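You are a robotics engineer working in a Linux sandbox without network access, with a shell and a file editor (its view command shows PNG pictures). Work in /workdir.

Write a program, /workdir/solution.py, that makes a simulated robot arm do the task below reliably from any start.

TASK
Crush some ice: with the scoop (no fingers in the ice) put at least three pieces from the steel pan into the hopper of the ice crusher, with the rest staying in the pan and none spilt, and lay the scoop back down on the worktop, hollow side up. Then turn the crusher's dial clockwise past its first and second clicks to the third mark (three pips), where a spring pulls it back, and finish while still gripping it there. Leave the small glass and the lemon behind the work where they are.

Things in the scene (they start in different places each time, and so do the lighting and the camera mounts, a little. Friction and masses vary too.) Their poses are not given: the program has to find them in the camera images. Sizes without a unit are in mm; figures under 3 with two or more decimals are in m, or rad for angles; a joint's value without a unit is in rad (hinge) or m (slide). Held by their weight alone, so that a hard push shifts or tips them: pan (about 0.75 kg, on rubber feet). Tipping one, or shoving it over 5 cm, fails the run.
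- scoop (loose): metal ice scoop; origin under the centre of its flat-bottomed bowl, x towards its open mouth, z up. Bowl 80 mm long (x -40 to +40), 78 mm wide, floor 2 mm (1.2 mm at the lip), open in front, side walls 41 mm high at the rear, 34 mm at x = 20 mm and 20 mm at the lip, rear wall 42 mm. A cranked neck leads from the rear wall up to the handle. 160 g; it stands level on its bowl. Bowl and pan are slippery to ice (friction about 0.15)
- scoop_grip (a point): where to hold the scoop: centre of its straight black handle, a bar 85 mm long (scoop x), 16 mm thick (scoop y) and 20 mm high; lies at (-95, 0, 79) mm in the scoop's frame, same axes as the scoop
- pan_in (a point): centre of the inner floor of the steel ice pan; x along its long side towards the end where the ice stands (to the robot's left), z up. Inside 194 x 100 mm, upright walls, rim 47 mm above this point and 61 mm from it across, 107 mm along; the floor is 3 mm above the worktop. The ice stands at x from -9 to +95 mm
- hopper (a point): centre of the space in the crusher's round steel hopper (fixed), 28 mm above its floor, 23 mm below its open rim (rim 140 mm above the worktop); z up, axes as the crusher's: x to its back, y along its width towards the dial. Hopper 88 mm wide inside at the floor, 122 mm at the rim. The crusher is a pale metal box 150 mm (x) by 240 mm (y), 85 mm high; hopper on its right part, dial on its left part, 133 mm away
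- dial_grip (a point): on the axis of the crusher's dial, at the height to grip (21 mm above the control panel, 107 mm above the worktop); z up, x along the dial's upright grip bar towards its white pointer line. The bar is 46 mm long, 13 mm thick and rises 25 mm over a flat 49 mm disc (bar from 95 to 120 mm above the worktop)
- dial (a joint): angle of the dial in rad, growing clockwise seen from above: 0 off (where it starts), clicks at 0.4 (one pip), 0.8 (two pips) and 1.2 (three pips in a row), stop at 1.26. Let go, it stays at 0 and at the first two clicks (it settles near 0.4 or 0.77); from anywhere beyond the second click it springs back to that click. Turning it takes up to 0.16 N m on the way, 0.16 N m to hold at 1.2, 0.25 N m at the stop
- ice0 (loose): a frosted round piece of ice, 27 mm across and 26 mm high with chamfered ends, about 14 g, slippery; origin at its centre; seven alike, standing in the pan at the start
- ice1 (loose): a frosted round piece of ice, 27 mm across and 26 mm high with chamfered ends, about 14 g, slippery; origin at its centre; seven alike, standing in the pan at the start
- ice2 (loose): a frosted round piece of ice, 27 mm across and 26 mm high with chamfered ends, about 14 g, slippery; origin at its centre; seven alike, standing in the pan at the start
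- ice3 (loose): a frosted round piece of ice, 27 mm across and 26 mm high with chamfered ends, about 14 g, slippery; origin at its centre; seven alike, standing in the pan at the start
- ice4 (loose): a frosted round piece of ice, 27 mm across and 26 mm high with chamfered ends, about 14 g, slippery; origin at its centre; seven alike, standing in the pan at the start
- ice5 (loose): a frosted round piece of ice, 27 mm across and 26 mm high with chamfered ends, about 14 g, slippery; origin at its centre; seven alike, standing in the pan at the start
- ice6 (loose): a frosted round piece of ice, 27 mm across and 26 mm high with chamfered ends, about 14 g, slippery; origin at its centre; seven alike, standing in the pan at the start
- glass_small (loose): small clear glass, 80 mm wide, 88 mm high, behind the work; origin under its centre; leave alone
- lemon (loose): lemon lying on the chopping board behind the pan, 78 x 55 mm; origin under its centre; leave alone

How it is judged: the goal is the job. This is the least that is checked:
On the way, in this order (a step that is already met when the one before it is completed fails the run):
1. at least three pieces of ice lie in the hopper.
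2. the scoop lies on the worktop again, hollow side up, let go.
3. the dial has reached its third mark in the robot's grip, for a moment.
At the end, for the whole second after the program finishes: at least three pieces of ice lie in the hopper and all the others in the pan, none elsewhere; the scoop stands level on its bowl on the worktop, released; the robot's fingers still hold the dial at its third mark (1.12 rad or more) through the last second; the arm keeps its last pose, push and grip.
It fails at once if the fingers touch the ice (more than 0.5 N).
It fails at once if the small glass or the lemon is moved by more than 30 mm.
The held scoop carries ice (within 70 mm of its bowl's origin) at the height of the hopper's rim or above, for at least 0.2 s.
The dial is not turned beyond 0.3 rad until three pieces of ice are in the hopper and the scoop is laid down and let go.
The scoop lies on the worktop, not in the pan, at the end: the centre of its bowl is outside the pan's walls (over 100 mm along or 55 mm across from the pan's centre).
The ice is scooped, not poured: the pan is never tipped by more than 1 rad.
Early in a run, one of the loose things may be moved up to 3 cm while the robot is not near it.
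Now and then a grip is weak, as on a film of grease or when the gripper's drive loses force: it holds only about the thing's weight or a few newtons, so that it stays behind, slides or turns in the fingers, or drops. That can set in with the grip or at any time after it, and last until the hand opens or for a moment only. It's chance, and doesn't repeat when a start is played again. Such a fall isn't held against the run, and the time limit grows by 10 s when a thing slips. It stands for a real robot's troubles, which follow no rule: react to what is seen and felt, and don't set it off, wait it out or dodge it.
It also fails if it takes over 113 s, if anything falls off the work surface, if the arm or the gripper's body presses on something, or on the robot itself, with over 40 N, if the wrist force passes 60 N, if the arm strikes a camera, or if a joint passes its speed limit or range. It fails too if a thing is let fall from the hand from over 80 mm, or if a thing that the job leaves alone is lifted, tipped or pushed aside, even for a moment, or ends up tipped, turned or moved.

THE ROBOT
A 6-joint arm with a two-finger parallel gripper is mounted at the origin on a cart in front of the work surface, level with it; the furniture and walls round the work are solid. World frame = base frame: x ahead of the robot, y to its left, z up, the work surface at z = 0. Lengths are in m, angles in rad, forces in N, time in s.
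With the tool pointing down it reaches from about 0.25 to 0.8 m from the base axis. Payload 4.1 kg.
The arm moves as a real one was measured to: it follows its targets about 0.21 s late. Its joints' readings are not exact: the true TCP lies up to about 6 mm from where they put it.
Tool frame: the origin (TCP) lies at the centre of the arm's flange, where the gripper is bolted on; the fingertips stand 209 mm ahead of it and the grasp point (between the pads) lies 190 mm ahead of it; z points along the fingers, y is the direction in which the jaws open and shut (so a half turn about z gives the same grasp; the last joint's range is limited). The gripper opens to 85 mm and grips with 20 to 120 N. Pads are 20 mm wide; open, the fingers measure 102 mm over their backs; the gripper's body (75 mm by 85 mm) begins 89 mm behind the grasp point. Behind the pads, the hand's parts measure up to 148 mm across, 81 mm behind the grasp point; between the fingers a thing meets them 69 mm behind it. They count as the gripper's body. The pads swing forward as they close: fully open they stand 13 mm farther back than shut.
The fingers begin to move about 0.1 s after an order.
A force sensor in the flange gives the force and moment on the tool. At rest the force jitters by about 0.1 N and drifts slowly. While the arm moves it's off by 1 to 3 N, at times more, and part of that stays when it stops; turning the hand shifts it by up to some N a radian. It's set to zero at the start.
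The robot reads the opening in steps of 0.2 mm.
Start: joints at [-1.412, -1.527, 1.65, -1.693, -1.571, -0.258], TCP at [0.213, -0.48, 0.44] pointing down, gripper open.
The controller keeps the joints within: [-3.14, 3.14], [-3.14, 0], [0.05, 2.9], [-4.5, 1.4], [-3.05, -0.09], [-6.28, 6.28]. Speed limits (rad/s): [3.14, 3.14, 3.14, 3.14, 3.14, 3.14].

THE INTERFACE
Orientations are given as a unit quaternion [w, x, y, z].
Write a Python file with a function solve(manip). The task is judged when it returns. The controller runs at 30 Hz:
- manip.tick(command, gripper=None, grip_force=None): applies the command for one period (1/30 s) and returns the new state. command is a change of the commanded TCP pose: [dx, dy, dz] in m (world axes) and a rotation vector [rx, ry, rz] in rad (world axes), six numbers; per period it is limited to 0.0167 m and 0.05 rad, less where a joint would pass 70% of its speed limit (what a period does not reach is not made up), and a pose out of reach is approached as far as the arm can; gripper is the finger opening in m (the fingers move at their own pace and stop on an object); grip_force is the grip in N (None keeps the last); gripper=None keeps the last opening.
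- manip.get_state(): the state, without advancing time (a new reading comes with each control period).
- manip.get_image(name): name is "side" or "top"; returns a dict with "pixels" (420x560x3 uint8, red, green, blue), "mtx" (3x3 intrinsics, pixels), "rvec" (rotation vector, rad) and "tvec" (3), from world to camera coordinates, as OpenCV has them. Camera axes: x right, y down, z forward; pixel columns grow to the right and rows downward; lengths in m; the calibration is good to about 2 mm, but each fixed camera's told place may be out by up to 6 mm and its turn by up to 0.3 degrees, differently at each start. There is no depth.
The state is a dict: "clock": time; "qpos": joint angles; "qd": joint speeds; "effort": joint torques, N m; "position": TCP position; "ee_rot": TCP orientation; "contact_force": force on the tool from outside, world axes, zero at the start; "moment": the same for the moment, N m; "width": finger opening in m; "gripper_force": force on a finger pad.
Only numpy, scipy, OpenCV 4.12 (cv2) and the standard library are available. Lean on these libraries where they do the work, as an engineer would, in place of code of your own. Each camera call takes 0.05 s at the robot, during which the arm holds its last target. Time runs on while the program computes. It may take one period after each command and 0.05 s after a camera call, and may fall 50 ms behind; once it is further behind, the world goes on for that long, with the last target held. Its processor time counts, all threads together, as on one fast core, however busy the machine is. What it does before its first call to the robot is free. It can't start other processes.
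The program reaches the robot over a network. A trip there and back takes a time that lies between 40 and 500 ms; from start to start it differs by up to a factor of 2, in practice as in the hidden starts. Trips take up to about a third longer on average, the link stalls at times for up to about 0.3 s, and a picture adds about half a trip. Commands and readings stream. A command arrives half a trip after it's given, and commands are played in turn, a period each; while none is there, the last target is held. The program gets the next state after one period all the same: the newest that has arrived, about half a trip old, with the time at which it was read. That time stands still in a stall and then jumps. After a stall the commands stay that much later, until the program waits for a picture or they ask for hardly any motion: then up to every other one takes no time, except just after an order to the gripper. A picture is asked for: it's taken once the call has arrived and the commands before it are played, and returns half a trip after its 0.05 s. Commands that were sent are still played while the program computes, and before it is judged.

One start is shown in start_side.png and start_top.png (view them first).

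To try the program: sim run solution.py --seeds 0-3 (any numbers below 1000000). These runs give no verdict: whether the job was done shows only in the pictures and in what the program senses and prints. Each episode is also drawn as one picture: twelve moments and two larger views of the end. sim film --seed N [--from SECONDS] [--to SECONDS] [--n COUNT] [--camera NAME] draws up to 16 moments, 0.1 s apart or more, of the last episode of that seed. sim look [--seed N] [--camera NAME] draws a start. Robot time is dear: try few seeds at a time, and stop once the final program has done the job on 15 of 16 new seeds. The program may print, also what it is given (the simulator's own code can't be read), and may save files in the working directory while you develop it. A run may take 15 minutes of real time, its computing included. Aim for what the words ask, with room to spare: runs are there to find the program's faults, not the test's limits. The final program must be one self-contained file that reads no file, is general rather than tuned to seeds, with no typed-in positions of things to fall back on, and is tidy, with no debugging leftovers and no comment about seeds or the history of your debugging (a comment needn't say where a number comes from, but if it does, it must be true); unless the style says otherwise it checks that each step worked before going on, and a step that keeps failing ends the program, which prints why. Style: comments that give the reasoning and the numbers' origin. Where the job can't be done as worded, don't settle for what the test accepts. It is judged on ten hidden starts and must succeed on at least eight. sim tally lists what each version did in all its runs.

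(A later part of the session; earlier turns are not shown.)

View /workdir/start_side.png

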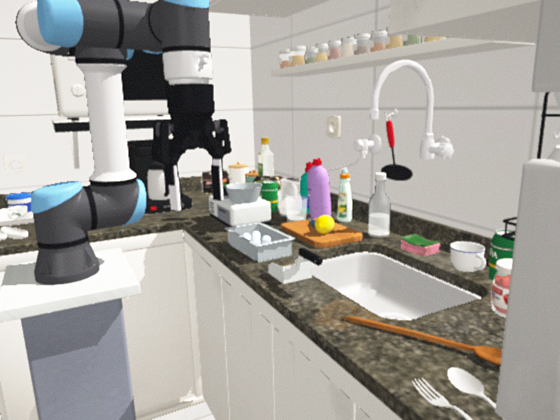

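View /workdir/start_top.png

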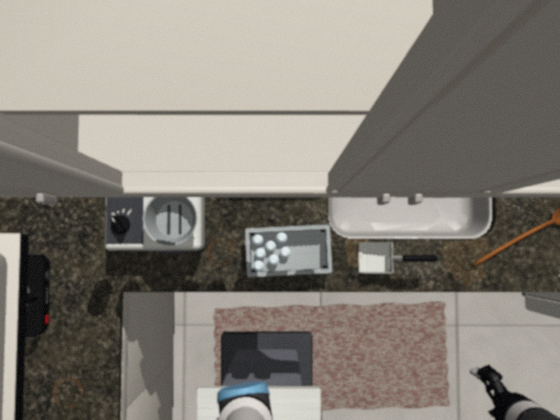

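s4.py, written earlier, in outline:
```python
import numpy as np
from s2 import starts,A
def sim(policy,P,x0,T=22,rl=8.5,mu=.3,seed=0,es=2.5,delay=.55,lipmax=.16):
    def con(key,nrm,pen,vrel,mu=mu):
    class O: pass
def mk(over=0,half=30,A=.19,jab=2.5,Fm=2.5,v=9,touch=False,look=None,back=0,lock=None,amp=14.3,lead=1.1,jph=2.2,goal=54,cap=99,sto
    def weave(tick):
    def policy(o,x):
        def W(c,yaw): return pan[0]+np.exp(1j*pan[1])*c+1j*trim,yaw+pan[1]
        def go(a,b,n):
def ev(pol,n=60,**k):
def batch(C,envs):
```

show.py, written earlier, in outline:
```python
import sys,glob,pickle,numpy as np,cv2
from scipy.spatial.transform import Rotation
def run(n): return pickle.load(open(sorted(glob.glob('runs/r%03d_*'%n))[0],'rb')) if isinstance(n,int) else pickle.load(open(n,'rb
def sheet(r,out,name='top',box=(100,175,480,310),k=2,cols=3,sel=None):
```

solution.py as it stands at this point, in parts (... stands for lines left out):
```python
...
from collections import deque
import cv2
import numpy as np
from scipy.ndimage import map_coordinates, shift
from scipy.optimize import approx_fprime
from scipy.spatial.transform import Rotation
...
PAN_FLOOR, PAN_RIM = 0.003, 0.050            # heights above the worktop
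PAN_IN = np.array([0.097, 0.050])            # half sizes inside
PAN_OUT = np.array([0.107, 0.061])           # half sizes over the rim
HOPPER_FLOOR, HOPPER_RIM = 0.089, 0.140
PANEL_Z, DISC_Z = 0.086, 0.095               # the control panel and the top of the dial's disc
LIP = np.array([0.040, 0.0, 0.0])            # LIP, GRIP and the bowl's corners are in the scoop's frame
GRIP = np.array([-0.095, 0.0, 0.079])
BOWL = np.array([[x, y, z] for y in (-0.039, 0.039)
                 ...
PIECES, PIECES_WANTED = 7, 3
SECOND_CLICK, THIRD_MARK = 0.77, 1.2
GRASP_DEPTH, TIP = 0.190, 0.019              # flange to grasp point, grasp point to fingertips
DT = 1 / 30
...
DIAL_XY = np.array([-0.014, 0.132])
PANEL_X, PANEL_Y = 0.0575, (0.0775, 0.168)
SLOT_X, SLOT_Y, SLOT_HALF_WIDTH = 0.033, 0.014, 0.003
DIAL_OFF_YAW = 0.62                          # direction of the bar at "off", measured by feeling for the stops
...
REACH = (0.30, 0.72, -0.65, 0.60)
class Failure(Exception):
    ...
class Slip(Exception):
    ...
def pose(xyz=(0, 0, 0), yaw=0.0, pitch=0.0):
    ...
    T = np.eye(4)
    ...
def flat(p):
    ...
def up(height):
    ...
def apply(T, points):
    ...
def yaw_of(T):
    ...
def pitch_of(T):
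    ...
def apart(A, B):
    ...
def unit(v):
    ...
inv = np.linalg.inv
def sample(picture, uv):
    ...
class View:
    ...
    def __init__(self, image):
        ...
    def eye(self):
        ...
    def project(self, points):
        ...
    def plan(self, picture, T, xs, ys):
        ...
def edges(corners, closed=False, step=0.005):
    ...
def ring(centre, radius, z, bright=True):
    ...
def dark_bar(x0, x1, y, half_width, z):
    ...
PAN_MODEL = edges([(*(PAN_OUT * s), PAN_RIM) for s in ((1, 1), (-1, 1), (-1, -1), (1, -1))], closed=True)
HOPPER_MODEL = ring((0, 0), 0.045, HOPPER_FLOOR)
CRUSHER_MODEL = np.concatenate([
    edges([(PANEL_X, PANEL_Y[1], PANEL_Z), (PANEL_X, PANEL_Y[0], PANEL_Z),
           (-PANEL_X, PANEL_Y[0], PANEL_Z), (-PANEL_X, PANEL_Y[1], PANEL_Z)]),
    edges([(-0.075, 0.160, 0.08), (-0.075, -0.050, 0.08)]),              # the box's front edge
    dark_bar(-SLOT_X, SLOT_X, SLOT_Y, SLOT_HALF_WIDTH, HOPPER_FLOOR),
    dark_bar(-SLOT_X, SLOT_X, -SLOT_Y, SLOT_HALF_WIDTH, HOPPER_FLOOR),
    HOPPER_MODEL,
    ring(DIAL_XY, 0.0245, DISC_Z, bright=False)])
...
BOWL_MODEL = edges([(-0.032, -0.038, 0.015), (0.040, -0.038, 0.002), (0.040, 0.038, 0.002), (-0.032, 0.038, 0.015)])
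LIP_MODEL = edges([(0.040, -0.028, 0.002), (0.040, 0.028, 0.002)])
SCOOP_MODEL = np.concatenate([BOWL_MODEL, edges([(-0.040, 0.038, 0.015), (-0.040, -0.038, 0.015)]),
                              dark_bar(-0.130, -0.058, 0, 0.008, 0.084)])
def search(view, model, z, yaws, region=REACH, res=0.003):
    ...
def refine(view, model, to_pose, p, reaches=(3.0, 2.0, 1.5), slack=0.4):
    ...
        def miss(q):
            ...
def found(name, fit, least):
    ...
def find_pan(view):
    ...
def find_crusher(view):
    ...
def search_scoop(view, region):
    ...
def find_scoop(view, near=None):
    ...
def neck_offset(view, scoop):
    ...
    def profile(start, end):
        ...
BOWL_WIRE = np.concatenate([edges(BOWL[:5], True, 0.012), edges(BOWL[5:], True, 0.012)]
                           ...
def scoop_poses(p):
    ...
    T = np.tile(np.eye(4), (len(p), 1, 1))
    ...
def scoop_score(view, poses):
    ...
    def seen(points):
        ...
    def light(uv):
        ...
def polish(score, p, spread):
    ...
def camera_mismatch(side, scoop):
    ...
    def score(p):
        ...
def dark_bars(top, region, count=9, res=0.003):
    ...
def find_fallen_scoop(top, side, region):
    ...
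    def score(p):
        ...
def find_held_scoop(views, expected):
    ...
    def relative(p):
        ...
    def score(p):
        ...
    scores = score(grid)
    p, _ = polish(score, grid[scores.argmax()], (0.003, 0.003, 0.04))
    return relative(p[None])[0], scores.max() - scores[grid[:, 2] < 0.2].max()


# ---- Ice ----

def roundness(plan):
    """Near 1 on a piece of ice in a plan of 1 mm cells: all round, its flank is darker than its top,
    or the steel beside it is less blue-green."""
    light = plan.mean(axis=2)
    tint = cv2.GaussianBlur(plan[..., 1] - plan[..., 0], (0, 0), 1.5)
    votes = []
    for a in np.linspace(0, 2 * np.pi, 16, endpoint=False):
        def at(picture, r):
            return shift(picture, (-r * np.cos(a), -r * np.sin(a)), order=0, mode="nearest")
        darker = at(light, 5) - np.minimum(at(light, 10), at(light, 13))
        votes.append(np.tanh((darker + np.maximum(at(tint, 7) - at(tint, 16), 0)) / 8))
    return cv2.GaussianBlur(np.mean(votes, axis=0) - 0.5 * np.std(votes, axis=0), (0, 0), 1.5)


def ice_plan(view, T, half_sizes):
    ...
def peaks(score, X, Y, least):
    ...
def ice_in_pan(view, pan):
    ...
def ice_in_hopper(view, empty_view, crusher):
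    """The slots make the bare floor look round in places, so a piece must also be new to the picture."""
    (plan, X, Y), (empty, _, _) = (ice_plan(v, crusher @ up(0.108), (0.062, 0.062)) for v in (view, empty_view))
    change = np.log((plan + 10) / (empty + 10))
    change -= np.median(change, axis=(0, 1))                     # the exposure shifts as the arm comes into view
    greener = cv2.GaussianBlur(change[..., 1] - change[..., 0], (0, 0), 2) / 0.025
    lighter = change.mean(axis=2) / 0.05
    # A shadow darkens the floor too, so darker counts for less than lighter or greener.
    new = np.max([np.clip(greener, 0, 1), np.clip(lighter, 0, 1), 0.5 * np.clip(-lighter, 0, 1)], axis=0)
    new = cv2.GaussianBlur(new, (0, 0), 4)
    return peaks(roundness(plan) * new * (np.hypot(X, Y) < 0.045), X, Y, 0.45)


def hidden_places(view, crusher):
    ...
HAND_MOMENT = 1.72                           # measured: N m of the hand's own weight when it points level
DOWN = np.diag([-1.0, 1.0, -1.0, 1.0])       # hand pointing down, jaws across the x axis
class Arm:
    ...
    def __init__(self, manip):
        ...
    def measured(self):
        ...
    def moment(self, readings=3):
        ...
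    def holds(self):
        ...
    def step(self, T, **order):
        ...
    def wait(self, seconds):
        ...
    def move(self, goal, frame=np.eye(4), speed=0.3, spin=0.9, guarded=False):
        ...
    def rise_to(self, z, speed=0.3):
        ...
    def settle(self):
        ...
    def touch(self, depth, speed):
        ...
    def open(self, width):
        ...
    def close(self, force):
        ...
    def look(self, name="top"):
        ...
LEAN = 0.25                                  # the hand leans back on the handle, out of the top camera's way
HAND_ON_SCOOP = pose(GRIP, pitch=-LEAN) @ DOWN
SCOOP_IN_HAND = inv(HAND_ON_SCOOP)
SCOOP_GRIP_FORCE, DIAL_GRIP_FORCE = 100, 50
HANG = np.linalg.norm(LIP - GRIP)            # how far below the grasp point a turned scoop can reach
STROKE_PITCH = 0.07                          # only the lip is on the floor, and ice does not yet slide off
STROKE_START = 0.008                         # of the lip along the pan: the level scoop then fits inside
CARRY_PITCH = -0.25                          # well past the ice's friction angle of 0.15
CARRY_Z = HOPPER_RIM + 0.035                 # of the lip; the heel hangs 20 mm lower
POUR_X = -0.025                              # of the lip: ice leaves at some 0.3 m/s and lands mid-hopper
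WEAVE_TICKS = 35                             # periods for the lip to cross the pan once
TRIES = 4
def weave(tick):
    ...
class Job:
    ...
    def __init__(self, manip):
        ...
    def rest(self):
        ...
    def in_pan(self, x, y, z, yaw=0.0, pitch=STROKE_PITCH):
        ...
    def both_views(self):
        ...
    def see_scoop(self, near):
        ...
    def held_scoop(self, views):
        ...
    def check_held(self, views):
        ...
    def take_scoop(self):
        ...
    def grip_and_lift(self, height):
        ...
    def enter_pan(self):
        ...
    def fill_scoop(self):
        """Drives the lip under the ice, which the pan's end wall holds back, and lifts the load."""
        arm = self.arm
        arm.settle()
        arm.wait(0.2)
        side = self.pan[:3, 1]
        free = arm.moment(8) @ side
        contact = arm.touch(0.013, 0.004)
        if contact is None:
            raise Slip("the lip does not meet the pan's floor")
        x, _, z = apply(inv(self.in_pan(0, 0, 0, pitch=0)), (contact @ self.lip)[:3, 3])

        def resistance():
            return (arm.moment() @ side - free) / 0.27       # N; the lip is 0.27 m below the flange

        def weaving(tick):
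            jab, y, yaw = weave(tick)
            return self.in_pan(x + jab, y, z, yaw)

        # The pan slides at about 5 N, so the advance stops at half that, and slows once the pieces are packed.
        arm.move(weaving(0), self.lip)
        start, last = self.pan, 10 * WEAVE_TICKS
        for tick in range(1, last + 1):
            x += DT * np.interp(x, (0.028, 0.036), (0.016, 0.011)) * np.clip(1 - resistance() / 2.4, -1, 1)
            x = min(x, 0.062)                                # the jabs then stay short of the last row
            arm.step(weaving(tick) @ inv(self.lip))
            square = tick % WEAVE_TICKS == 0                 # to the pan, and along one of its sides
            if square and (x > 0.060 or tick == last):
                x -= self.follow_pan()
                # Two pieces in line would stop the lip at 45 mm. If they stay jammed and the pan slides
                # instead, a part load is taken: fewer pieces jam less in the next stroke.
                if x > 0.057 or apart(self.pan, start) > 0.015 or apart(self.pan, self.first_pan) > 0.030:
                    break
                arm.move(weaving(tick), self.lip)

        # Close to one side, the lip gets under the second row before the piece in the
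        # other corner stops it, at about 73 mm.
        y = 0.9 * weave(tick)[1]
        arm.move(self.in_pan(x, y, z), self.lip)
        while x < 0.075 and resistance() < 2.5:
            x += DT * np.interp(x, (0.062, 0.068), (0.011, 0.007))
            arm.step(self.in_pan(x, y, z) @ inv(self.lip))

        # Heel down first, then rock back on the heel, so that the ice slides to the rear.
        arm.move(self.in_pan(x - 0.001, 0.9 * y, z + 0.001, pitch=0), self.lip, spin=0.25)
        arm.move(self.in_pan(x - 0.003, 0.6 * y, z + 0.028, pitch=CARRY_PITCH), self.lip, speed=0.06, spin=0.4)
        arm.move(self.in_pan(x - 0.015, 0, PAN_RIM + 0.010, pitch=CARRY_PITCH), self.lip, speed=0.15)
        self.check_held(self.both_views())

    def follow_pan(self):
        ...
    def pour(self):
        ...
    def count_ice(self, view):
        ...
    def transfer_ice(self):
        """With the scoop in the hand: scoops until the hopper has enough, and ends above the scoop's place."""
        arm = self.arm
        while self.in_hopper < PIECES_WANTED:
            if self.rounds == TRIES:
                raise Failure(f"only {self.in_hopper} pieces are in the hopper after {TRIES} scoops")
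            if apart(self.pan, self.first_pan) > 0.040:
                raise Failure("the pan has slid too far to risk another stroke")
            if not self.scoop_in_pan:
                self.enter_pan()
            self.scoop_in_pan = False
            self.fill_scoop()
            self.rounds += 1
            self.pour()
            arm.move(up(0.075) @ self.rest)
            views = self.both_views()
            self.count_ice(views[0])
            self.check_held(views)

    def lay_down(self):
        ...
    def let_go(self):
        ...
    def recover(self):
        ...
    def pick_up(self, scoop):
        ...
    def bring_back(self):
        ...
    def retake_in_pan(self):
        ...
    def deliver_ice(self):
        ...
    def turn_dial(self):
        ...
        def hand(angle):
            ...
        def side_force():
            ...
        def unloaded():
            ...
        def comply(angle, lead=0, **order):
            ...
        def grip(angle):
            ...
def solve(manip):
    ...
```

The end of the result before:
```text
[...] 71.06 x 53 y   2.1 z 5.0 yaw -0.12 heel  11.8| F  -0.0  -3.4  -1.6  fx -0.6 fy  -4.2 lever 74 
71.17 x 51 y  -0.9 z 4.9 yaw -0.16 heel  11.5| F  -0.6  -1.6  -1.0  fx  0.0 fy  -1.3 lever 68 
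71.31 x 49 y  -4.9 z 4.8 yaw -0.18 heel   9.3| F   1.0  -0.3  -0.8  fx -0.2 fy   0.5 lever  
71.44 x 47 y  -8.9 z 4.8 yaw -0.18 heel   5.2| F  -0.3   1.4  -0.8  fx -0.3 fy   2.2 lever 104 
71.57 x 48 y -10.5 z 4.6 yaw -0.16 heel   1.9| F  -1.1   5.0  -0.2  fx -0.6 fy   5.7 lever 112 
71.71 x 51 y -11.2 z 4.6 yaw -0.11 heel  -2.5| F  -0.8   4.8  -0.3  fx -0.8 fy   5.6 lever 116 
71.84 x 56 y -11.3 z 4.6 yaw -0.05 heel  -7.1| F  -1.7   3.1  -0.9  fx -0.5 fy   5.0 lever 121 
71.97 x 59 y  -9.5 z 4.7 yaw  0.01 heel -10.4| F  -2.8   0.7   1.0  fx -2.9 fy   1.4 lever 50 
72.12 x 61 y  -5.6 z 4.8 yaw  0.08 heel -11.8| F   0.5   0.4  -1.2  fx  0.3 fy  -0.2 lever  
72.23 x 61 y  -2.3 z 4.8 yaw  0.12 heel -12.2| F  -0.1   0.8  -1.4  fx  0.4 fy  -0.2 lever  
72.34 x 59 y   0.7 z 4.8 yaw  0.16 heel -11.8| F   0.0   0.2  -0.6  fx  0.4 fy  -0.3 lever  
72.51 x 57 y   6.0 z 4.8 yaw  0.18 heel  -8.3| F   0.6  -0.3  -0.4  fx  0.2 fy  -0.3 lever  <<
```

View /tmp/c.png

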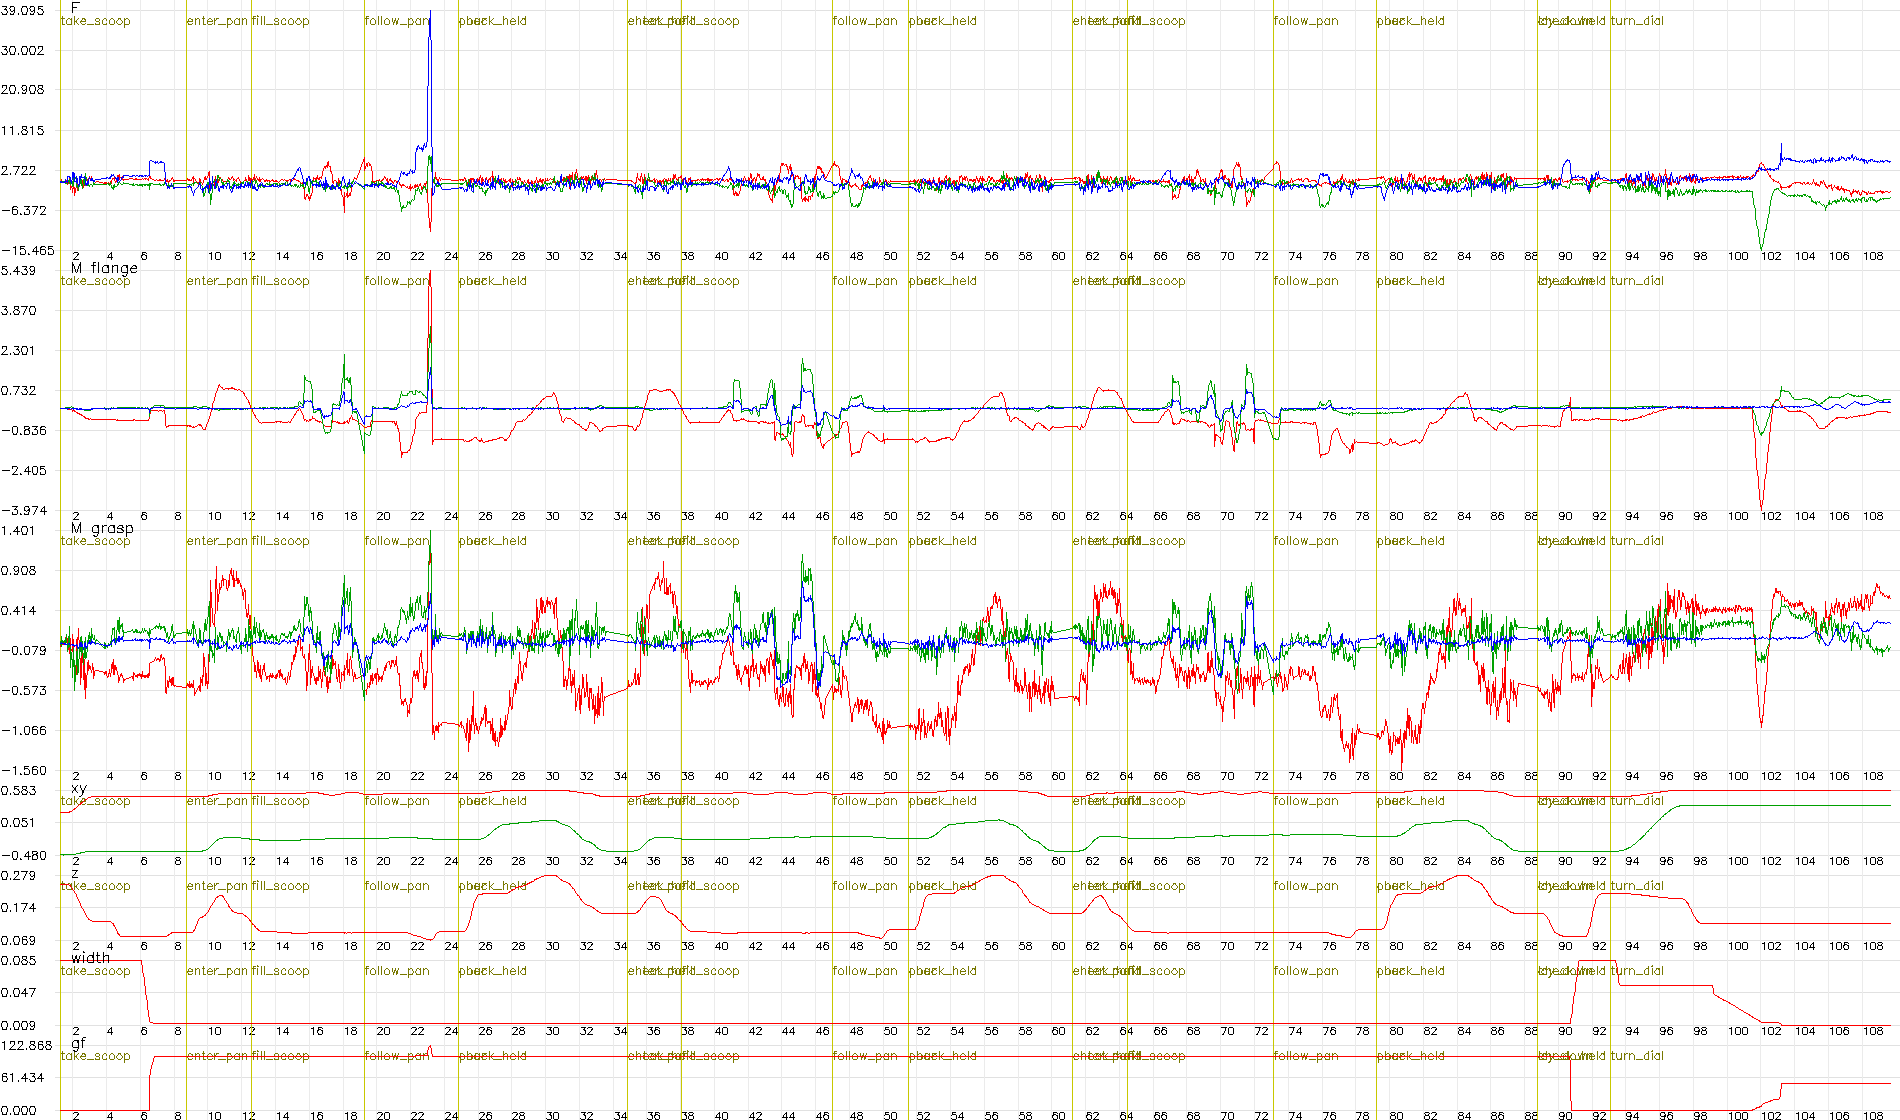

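```bash
cd /workdir && cat > o7.py <<'E'
from s4 import *
import s4,s2
from multiprocessing import Pool
B=dict(over=1,half=35,jab=5.3,v=11,amp=13.3,lead=1.05,jph=2.2,goal=57.5,Fm=2.4,cap=62,stop=34)
def f(a):
    c,env=a;rng=np.random.default_rng(3);n=200
    P=np.tile(s2.CR,(n,1));P[n//2:]=np.array([83.5-36.5j,56.5-36.5j,70-13.3j,83.5+9.6j,83.5+36.5j,57.5+30j,45+3j]);P[::2]=P[::2].conj();P=P+rng.normal(0,.05,P.shape)
    r=sim(mk(**{**B,**c}),P,rng.uniform(5,25,n),T=34,**env)
    return '%-45s %-26s ok %.2f t %.1f shift %.1f >15 %.2f'%(c,list(env.values()),((r[:,3]>=3)&(r[:,1]<45)).mean(),r[:,0].mean(),r[:,1].mean(),(r[:,1]>15).mean())
C=[{},dict(back=8),dict(back=16),dict(back=24),dict(lock=.3),dict(lock=.3,back=8),dict(lock=.3,back=16),dict(lock=.3,back=24),dict(touch=1),dict(touch=1,back=16),dict(Fm=1.8),dict(Fm=1.8,v=8),dict(Fm=1.4,v=8),dict(jab=7),dict(A=.14),dict(half=45,v=8)]
if __name__=='__main__':
    for r in Pool(4).map(f,[(c,e) for c in C for e in(dict(mu=.35,lipmax=.5),dict(mu=.45,lipmax=.5))],1):print(r)
E
time OMP_NUM_THREADS=1 python3 o7.py; cat th.py
```

```text
{}                                            [0.35, 0.5]                ok 1.00 t 10.6 shift 5.1 >15 0.02
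{}                                            [0.45, 0.5]                ok 0.99 t 14.9 shift 12.5 >15 0.38
{'back': 8}                                   [0.35, 0.5]                ok 1.00 t 10.9 shift 5.1 >15 0.02
{'back': 8}                                   [0.45, 0.5]                ok 0.99 t 15.6 shift 12.2 >15 0.30
{'back': 16}                                  [0.35, 0.5]                ok 1.00 t 11.2 shift 5.0 >15 0.02
{'back': 16}                                  [0.45, 0.5]                ok 0.98 t 16.0 shift 12.1 >15 0.32
{'back': 24}                                  [0.35, 0.5]                ok 1.00 t 11.7 shift 5.0 >15 0.01
{'back': 24}                                  [0.45, 0.5]                ok 0.97 t 16.9 shift 12.4 >15 0.33
{'lock': 0.3}                                 [0.35, 0.5]                ok 0.95 t 13.2 shift 8.7 >15 0.15
{'lock': 0.3}                                 [0.45, 0.5]                ok 0.73 t 19.7 shift 18.9 >15 0.56
{'lock': 0.3, 'back': 8}                      [0.35, 0.5]                ok 0.70 t 16.1 shift 12.7 >15 0.34
{'lock': 0.3, 'back': 8}                      [0.45, 0.5]                ok 0.47 t 21.7 shift 20.4 >15 0.66
{'lock': 0.3, 'back': 16}                     [0.35, 0.5]                ok 0.94 t 14.0 shift 7.1 >15 0.09
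{'lock': 0.3, 'back': 16}                     [0.45, 0.5]                ok 0.66 t 21.0 shift 16.0 >15 0.51
{'lock': 0.3, 'back': 24}                     [0.35, 0.5]                ok 0.96 t 13.9 shift 6.8 >15 0.09
{'lock': 0.3, 'back': 24}                     [0.45, 0.5]                ok 0.56 t 21.3 shift 15.7 >15 0.44
{'touch': 1}                                  [0.35, 0.5]                ok 1.00 t 10.2 shift 4.1 >15 0.01
{'touch': 1}                                  [0.45, 0.5]                ok 0.98 t 14.9 shift 12.0 >15 0.39
{'touch': 1, 'back': 16}                      [0.35, 0.5]                ok 1.00 t 10.8 shift 4.1 >15 0.01
{'touch': 1, 'back': 16}                      [0.45, 0.5]                ok 1.00 t 15.6 shift 11.0 >15 0.29
{'Fm': 1.8}                                   [0.35, 0.5]                ok 1.00 t 11.1 shift 4.8 >15 0.01
{'Fm': 1.8}                                   [0.45, 0.5]                ok 0.99 t 15.6 shift 9.3 >15 0.17
{'Fm': 1.8, 'v': 8}                           [0.35, 0.5]                ok 1.00 t 13.4 shift 5.2 >15 0.00
{'Fm': 1.8, 'v': 8}                           [0.45, 0.5]                ok 0.82 t 18.1 shift 9.6 >15 0.18
{'Fm': 1.4, 'v': 8}                           [0.35, 0.5]                ok 0.95 t 15.7 shift 5.3 >15 0.00
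{'Fm': 1.4, 'v': 8}                           [0.45, 0.5]                ok 0.77 t 19.6 shift 8.2 >15 0.07
{'jab': 7}                                    [0.35, 0.5]                ok 1.00 t 10.8 shift 5.9 >15 0.00
{'jab': 7}                                    [0.45, 0.5]                ok 0.96 t 14.7 shift 13.9 >15 0.36
{'A': 0.14}                                   [0.35, 0.5]                ok 1.00 t 11.8 shift 5.9 >15 0.04
{'A': 0.14}                                   [0.45, 0.5]                ok 0.91 t 16.6 shift 12.0 >15 0.28
{'half': 45, 'v': 8}                          [0.35, 0.5]                ok 1.00 t 12.1 shift 4.7 >15 0.00
{'half': 45, 'v': 8}                          [0.45, 0.5]                ok 0.99 t 17.9 shift 14.3 >15 0.47
from show import *; import solution as S; from solution import *; import glob
def pk(score,X,Y,least):
    o=[]
    while score.max()>.3 and len(o)<8:
        k=np.unravel_index(score.argmax(),score.shape);o.append(round(float(score[k]),2));score=np.where(np.hypot(X-X[k],Y-Y[k])<.0235,0,score)
    return o
S.peaks=pk
for f in sorted(glob.glob('runs/*')):
    r=run(f);t=[i for i in r['ims'] if i['name']=='top' and i['state']['position'][1]<-.3];v0=View(t[0]);cr=find_crusher(v0);v=View(t[-1])
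    print(f,'empty',S.ice_in_hopper(View(t[2]),v0,cr),'end',S.ice_in_hopper(v,v0,cr),'pan',S.ice_in_pan(v,find_pan(v)))

real	1m22.588s
user	4m58.719s
sys	0m0.248s
```

```bash
cd /workdir && python3 - <<'E'
s=open('solution.py').read()
a=s.index("        # The pan slides at about 5 N");b=s.index("        # Close to one side")
s=s[:a]+'''        # The pan slides at about 5 N, so the advance stops at 2 N, and slows once the pieces are packed.
        arm.move(weaving(0), self.lip)
        for tick in range(1, 26 * WEAVE_TICKS + 1):
            x += DT * np.interp(x, (0.028, 0.036), (0.016, 0.011)) * np.clip(1 - resistance() / 2, -1, 1)
            x = min(x, 0.062)                                # the jabs then stay short of the last row
            arm.step(weaving(tick) @ inv(self.lip))
            if x > 0.060 and tick % WEAVE_TICKS == 0:        # square to the pan, along one of its sides
                x -= self.follow_pan()
                if x > 0.056:                                # two pieces in line would stop the lip at 45 mm
                    break
                if apart(self.pan, self.first_pan) > 0.040:
                    raise Failure("the ice is jammed, and the pan slides instead")
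                arm.move(weaving(tick), self.lip)
        else:
            raise Failure("the lip does not get under the ice")

'''+s[b:]
a='''            if apart(self.pan, self.first_pan) > 0.040:
                raise Failure("the pan has slid too far to risk another stroke")
'''
assert a in s
s=s.replace(a,'')
open('solution.py','w').write(s)
E
python3 th.py
```

```text
runs/a_6193.pkl empty [] end [] pan [0.98, 0.97, 0.91, 0.82, 0.8, 0.78, 0.73, 0.47]
runs/b_5348.pkl empty [] end [1.0, 1.0, 0.99, 0.99] pan [1.0, 1.0, 0.99, 0.49, 0.48, 0.48, 0.46, 0.42]
runs/d_3139.pkl empty [] end [0.78, 0.72, 0.68, 0.56] pan [0.98, 0.98, 0.95, 0.47, 0.43, 0.4, 0.39, 0.38]
runs/f_4111.pkl empty [] end [1.0, 1.0, 1.0, 1.0] pan [1.0, 1.0, 1.0, 0.51, 0.48, 0.41, 0.4, 0.39]
runs/g_4181.pkl empty [] end [1.0, 1.0, 1.0, 1.0, 0.3] pan [1.0, 1.0, 1.0, 0.99, 0.53, 0.5, 0.49, 0.38]
runs/h_5817.pkl empty [] end [0.95, 0.93, 0.74, 0.65] pan [0.98, 0.97, 0.94, 0.44, 0.43, 0.42, 0.36, 0.31]
runs/m_47.pkl empty [] end [] pan [1.0, 1.0, 1.0, 1.0, 1.0, 1.0, 1.0, 0.63]
runs/n_7265.pkl empty [] end [1.0, 1.0, 1.0, 1.0] pan [1.0, 1.0, 1.0, 0.49, 0.48, 0.47, 0.46, 0.38]
runs/p_47.pkl empty [] end [1.0, 1.0, 1.0, 1.0] pan [1.0, 1.0, 1.0, 0.51, 0.38, 0.37, 0.36, 0.31]
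runs/q2_7265.pkl empty [] end [1.0, 1.0, 1.0, 1.0] pan [1.0, 1.0, 1.0, 0.5, 0.48, 0.44, 0.41, 0.39]
runs/q_7265.pkl empty [] end [] pan [1.0, 1.0, 1.0, 1.0, 0.99, 0.99, 0.99, 0.7]
runs/r000_4060.pkl empty [] end [] pan [1.0, 1.0, 1.0, 1.0, 1.0, 1.0, 1.0, 0.55]
runs/r001_1195.pkl empty [] end [] pan [1.0, 1.0, 1.0, 1.0, 1.0, 1.0, 1.0, 0.5]
runs/r002_8539.pkl empty [] end [1.0, 1.0, 1.0] pan [1.0, 1.0, 1.0, 1.0, 0.57, 0.41, 0.35, 0.34]
runs/r003_3718.pkl empty [] end [0.99, 0.99, 0.99] pan [1.0, 0.98, 0.95, 0.94, 0.68, 0.62, 0.59, 0.58]
runs/r004_2491.pkl empty [] end [0.99, 0.99, 0.98, 0.84] pan [0.95, 0.94, 0.84, 0.48, 0.48, 0.41, 0.41, 0.33]
runs/r005_1512.pkl empty [] end [1.0, 1.0, 1.0, 1.0] pan [1.0, 1.0, 1.0, 0.53, 0.45, 0.43, 0.39, 0.34]
runs/r006_4174.pkl empty [] end [1.0, 1.0, 1.0, 1.0] pan [1.0, 1.0, 1.0, 0.47, 0.46, 0.45, 0.44, 0.39]
runs/s_1747.pkl empty [] end [0.99, 0.99, 0.97, 0.96] pan [1.0, 0.99, 0.98, 0.51, 0.5, 0.47, 0.46, 0.43]
runs/u2_422.pkl empty [] end [0.96, 0.88, 0.87, 0.81] pan [1.0, 0.99, 0.89, 0.7, 0.54, 0.51, 0.39, 0.39]
runs/u_422.pkl empty [] end [0.95, 0.93, 0.78, 0.72] pan [1.0, 1.0, 0.99, 0.55, 0.45, 0.43, 0.42, 0.36]
runs/xa_6193.pkl empty [] end [0.94, 0.9, 0.69, 0.58] pan [0.98, 0.93, 0.86, 0.52, 0.38, 0.37, 0.37]
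runs/xc_2658.pkl empty [] end [1.0, 1.0, 1.0, 0.99] pan [1.0, 1.0, 1.0, 0.58, 0.44, 0.43, 0.42, 0.36]
runs/xe_2695.pkl empty [] end [0.96, 0.92, 0.91, 0.86] pan [0.99, 0.99, 0.98, 0.81, 0.47, 0.37, 0.33, 0.31]
runs/y0_2658.pkl empty [] end [1.0, 1.0, 1.0, 0.99] pan [1.0, 1.0, 1.0, 0.57, 0.48, 0.44, 0.4, 0.36]
runs/y_1851.pkl empty [] end [1.0, 1.0, 1.0] pan [1.0, 1.0, 1.0, 1.0, 0.56, 0.44, 0.39, 0.39]
runs/z_2566.pkl empty [] end [0.77, 0.75, 0.6, 0.32] pan [0.81, 0.77, 0.66, 0.44, 0.41, 0.33, 0.31]
```

```bash
cd /workdir && python3 - <<'E'
from show import *; from solution import *
for f in sorted(glob.glob('runs/*')):
    r=run(f);v=View(r['ims'][0]);cr=find_crusher(v);p,X,Y=ice_plan(v,cr@up(.108),(.062,.062));q,_,_=ice_plan(v,find_pan(v)@up(.022),PAN_OUT)
    print(f,int(np.median(p[np.hypot(X,Y)<.045])),int(np.percentile(p.mean(2),80)),int(np.percentile(q.mean(2),80)),int(v.grey.max()),end=' | ')
s=open('solution.py').read()
def rep(a,b,n=1):
    global s
    assert s.count(a)==n,(a,s.count(a))
    s=s.replace(a,b)
rep('''def roundness(plan):''','''def glare_gain(plan):
    """Near white the camera flattens contrasts; this is about the factor that restores them."""
    return np.interp(np.percentile(plan.mean(axis=2), 80), (195, 225), (1, 2))


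def roundness(plan):''')
rep('''    light = plan.mean(axis=2)
    tint =''','''    plan = plan * glare_gain(plan)
    light = plan.mean(axis=2)
    tint =''')
rep('change = np.log((plan + 10) / (empty + 10))','change = np.log((plan + 10) / (empty + 10)) * glare_gain(empty)')
open('solution.py','w').write(s)
E
echo; python3 th.py
```

```text
runs/a_6193.pkl 181 189 194 201 | runs/b_5348.pkl 153 162 165 197 | runs/d_3139.pkl 211 222 224 227 | runs/f_4111.pkl 154 166 196 234 | runs/g_4181.pkl 114 165 169 215 | runs/h_5817.pkl 203 215 223 226 | runs/m_47.pkl 157 166 164 223 | runs/n_7265.pkl 191 202 204 230 | runs/p_47.pkl 157 166 164 223 | runs/q2_7265.pkl 191 202 204 230 | runs/q_7265.pkl 191 202 204 230 | runs/r000_4060.pkl 178 185 179 225 | runs/r001_1195.pkl 140 167 155 216 | runs/r002_8539.pkl 178 185 179 225 | runs/r003_3718.pkl 186 199 207 218 | runs/r004_2491.pkl 198 209 220 223 | runs/r005_1512.pkl 175 187 195 237 | runs/r006_4174.pkl 168 183 178 229 | runs/s_1747.pkl 174 185 205 232 | runs/u2_422.pkl 198 206 208 230 | runs/u_422.pkl 198 206 208 230 | runs/xa_6193.pkl 181 189 194 201 | runs/xc_2658.pkl 178 185 179 225 | runs/xe_2695.pkl 195 203 212 230 | runs/y0_2658.pkl 178 185 179 225 | runs/y_1851.pkl 162 173 197 236 | runs/z_2566.pkl 210 220 223 226 | 
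runs/a_6193.pkl empty [] end [] pan [0.99, 0.98, 0.92, 0.84, 0.82, 0.79, 0.76, 0.48]
runs/b_5348.pkl empty [] end [1.0, 1.0, 0.99, 0.99] pan [1.0, 1.0, 0.99, 0.49, 0.48, 0.48, 0.46, 0.42]
runs/d_3139.pkl empty [] end [0.86, 0.8, 0.77, 0.65] pan [1.0, 0.99, 0.99, 0.53, 0.51, 0.48, 0.45, 0.45]
runs/f_4111.pkl empty [] end [1.0, 1.0, 1.0, 1.0] pan [1.0, 1.0, 1.0, 0.53, 0.51, 0.45, 0.42, 0.41]
runs/g_4181.pkl empty [] end [1.0, 1.0, 1.0, 1.0, 0.3] pan [1.0, 1.0, 1.0, 0.99, 0.53, 0.5, 0.49, 0.38]
runs/h_5817.pkl empty [] end [0.97, 0.97, 0.84, 0.81] pan [1.0, 0.99, 0.98, 0.5, 0.49, 0.47, 0.41, 0.34]
runs/m_47.pkl empty [] end [] pan [1.0, 1.0, 1.0, 1.0, 1.0, 1.0, 1.0, 0.63]
runs/n_7265.pkl empty [] end [1.0, 1.0, 1.0, 1.0] pan [1.0, 1.0, 1.0, 0.55, 0.53, 0.51, 0.49, 0.45]
runs/p_47.pkl empty [] end [1.0, 1.0, 1.0, 1.0] pan [1.0, 1.0, 1.0, 0.51, 0.38, 0.37, 0.36, 0.31]
runs/q2_7265.pkl empty [] end [1.0, 1.0, 1.0, 1.0] pan [1.0, 1.0, 1.0, 0.54, 0.52, 0.48, 0.46, 0.43]
runs/q_7265.pkl empty [] end [] pan [1.0, 1.0, 1.0, 1.0, 1.0, 1.0, 1.0, 0.76]
runs/r000_4060.pkl empty [] end [] pan [1.0, 1.0, 1.0, 1.0, 1.0, 1.0, 1.0, 0.55]
runs/r001_1195.pkl empty [] end [] pan [1.0, 1.0, 1.0, 1.0, 1.0, 1.0, 1.0, 0.5]
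runs/r002_8539.pkl empty [] end [1.0, 1.0, 1.0] pan [1.0, 1.0, 1.0, 1.0, 0.57, 0.41, 0.35, 0.34]
runs/r003_3718.pkl empty [] end [0.99, 0.99, 0.99] pan [1.0, 1.0, 0.99, 0.98, 0.78, 0.72, 0.69, 0.67]
runs/r004_2491.pkl empty [] end [1.0, 1.0, 1.0, 0.96] pan [0.99, 0.98, 0.93, 0.54, 0.53, 0.51, 0.5, 0.42]
runs/r005_1512.pkl empty [] end [1.0, 1.0, 1.0, 1.0] pan [1.0, 1.0, 1.0, 0.55, 0.47, 0.46, 0.41, 0.37]
runs/r006_4174.pkl empty [] end [1.0, 1.0, 1.0, 1.0] pan [1.0, 1.0, 1.0, 0.47, 0.46, 0.45, 0.44, 0.39]
runs/s_1747.pkl empty [] end [0.99, 0.99, 0.97, 0.96] pan [1.0, 1.0, 0.99, 0.56, 0.55, 0.55, 0.53, 0.51]
runs/u2_422.pkl empty [] end [0.97, 0.93, 0.92, 0.9] pan [1.0, 1.0, 0.94, 0.78, 0.65, 0.6, 0.52, 0.43]
runs/u_422.pkl empty [] end [0.97, 0.96, 0.88, 0.81] pan [1.0, 1.0, 1.0, 0.66, 0.57, 0.49, 0.48, 0.46]
runs/xa_6193.pkl empty [] end [0.94, 0.9, 0.69, 0.58] pan [0.98, 0.94, 0.87, 0.52, 0.39, 0.38, 0.38]
runs/xc_2658.pkl empty [] end [1.0, 1.0, 1.0, 0.99] pan [1.0, 1.0, 1.0, 0.58, 0.44, 0.43, 0.42, 0.36]
runs/xe_2695.pkl empty [] end [0.98, 0.96, 0.96, 0.94] pan [1.0, 1.0, 1.0, 0.9, 0.49, 0.42, 0.38, 0.37]
runs/y0_2658.pkl empty [] end [1.0, 1.0, 1.0, 0.99] pan [1.0, 1.0, 1.0, 0.57, 0.48, 0.44, 0.4, 0.36]
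runs/y_1851.pkl empty [] end [1.0, 1.0, 1.0] pan [1.0, 1.0, 1.0, 1.0, 0.59, 0.47, 0.43, 0.41]
runs/z_2566.pkl empty [] end [0.88, 0.86, 0.73, 0.59] pan [0.89, 0.86, 0.76, 0.49, 0.44, 0.38, 0.35, 0.34]
```

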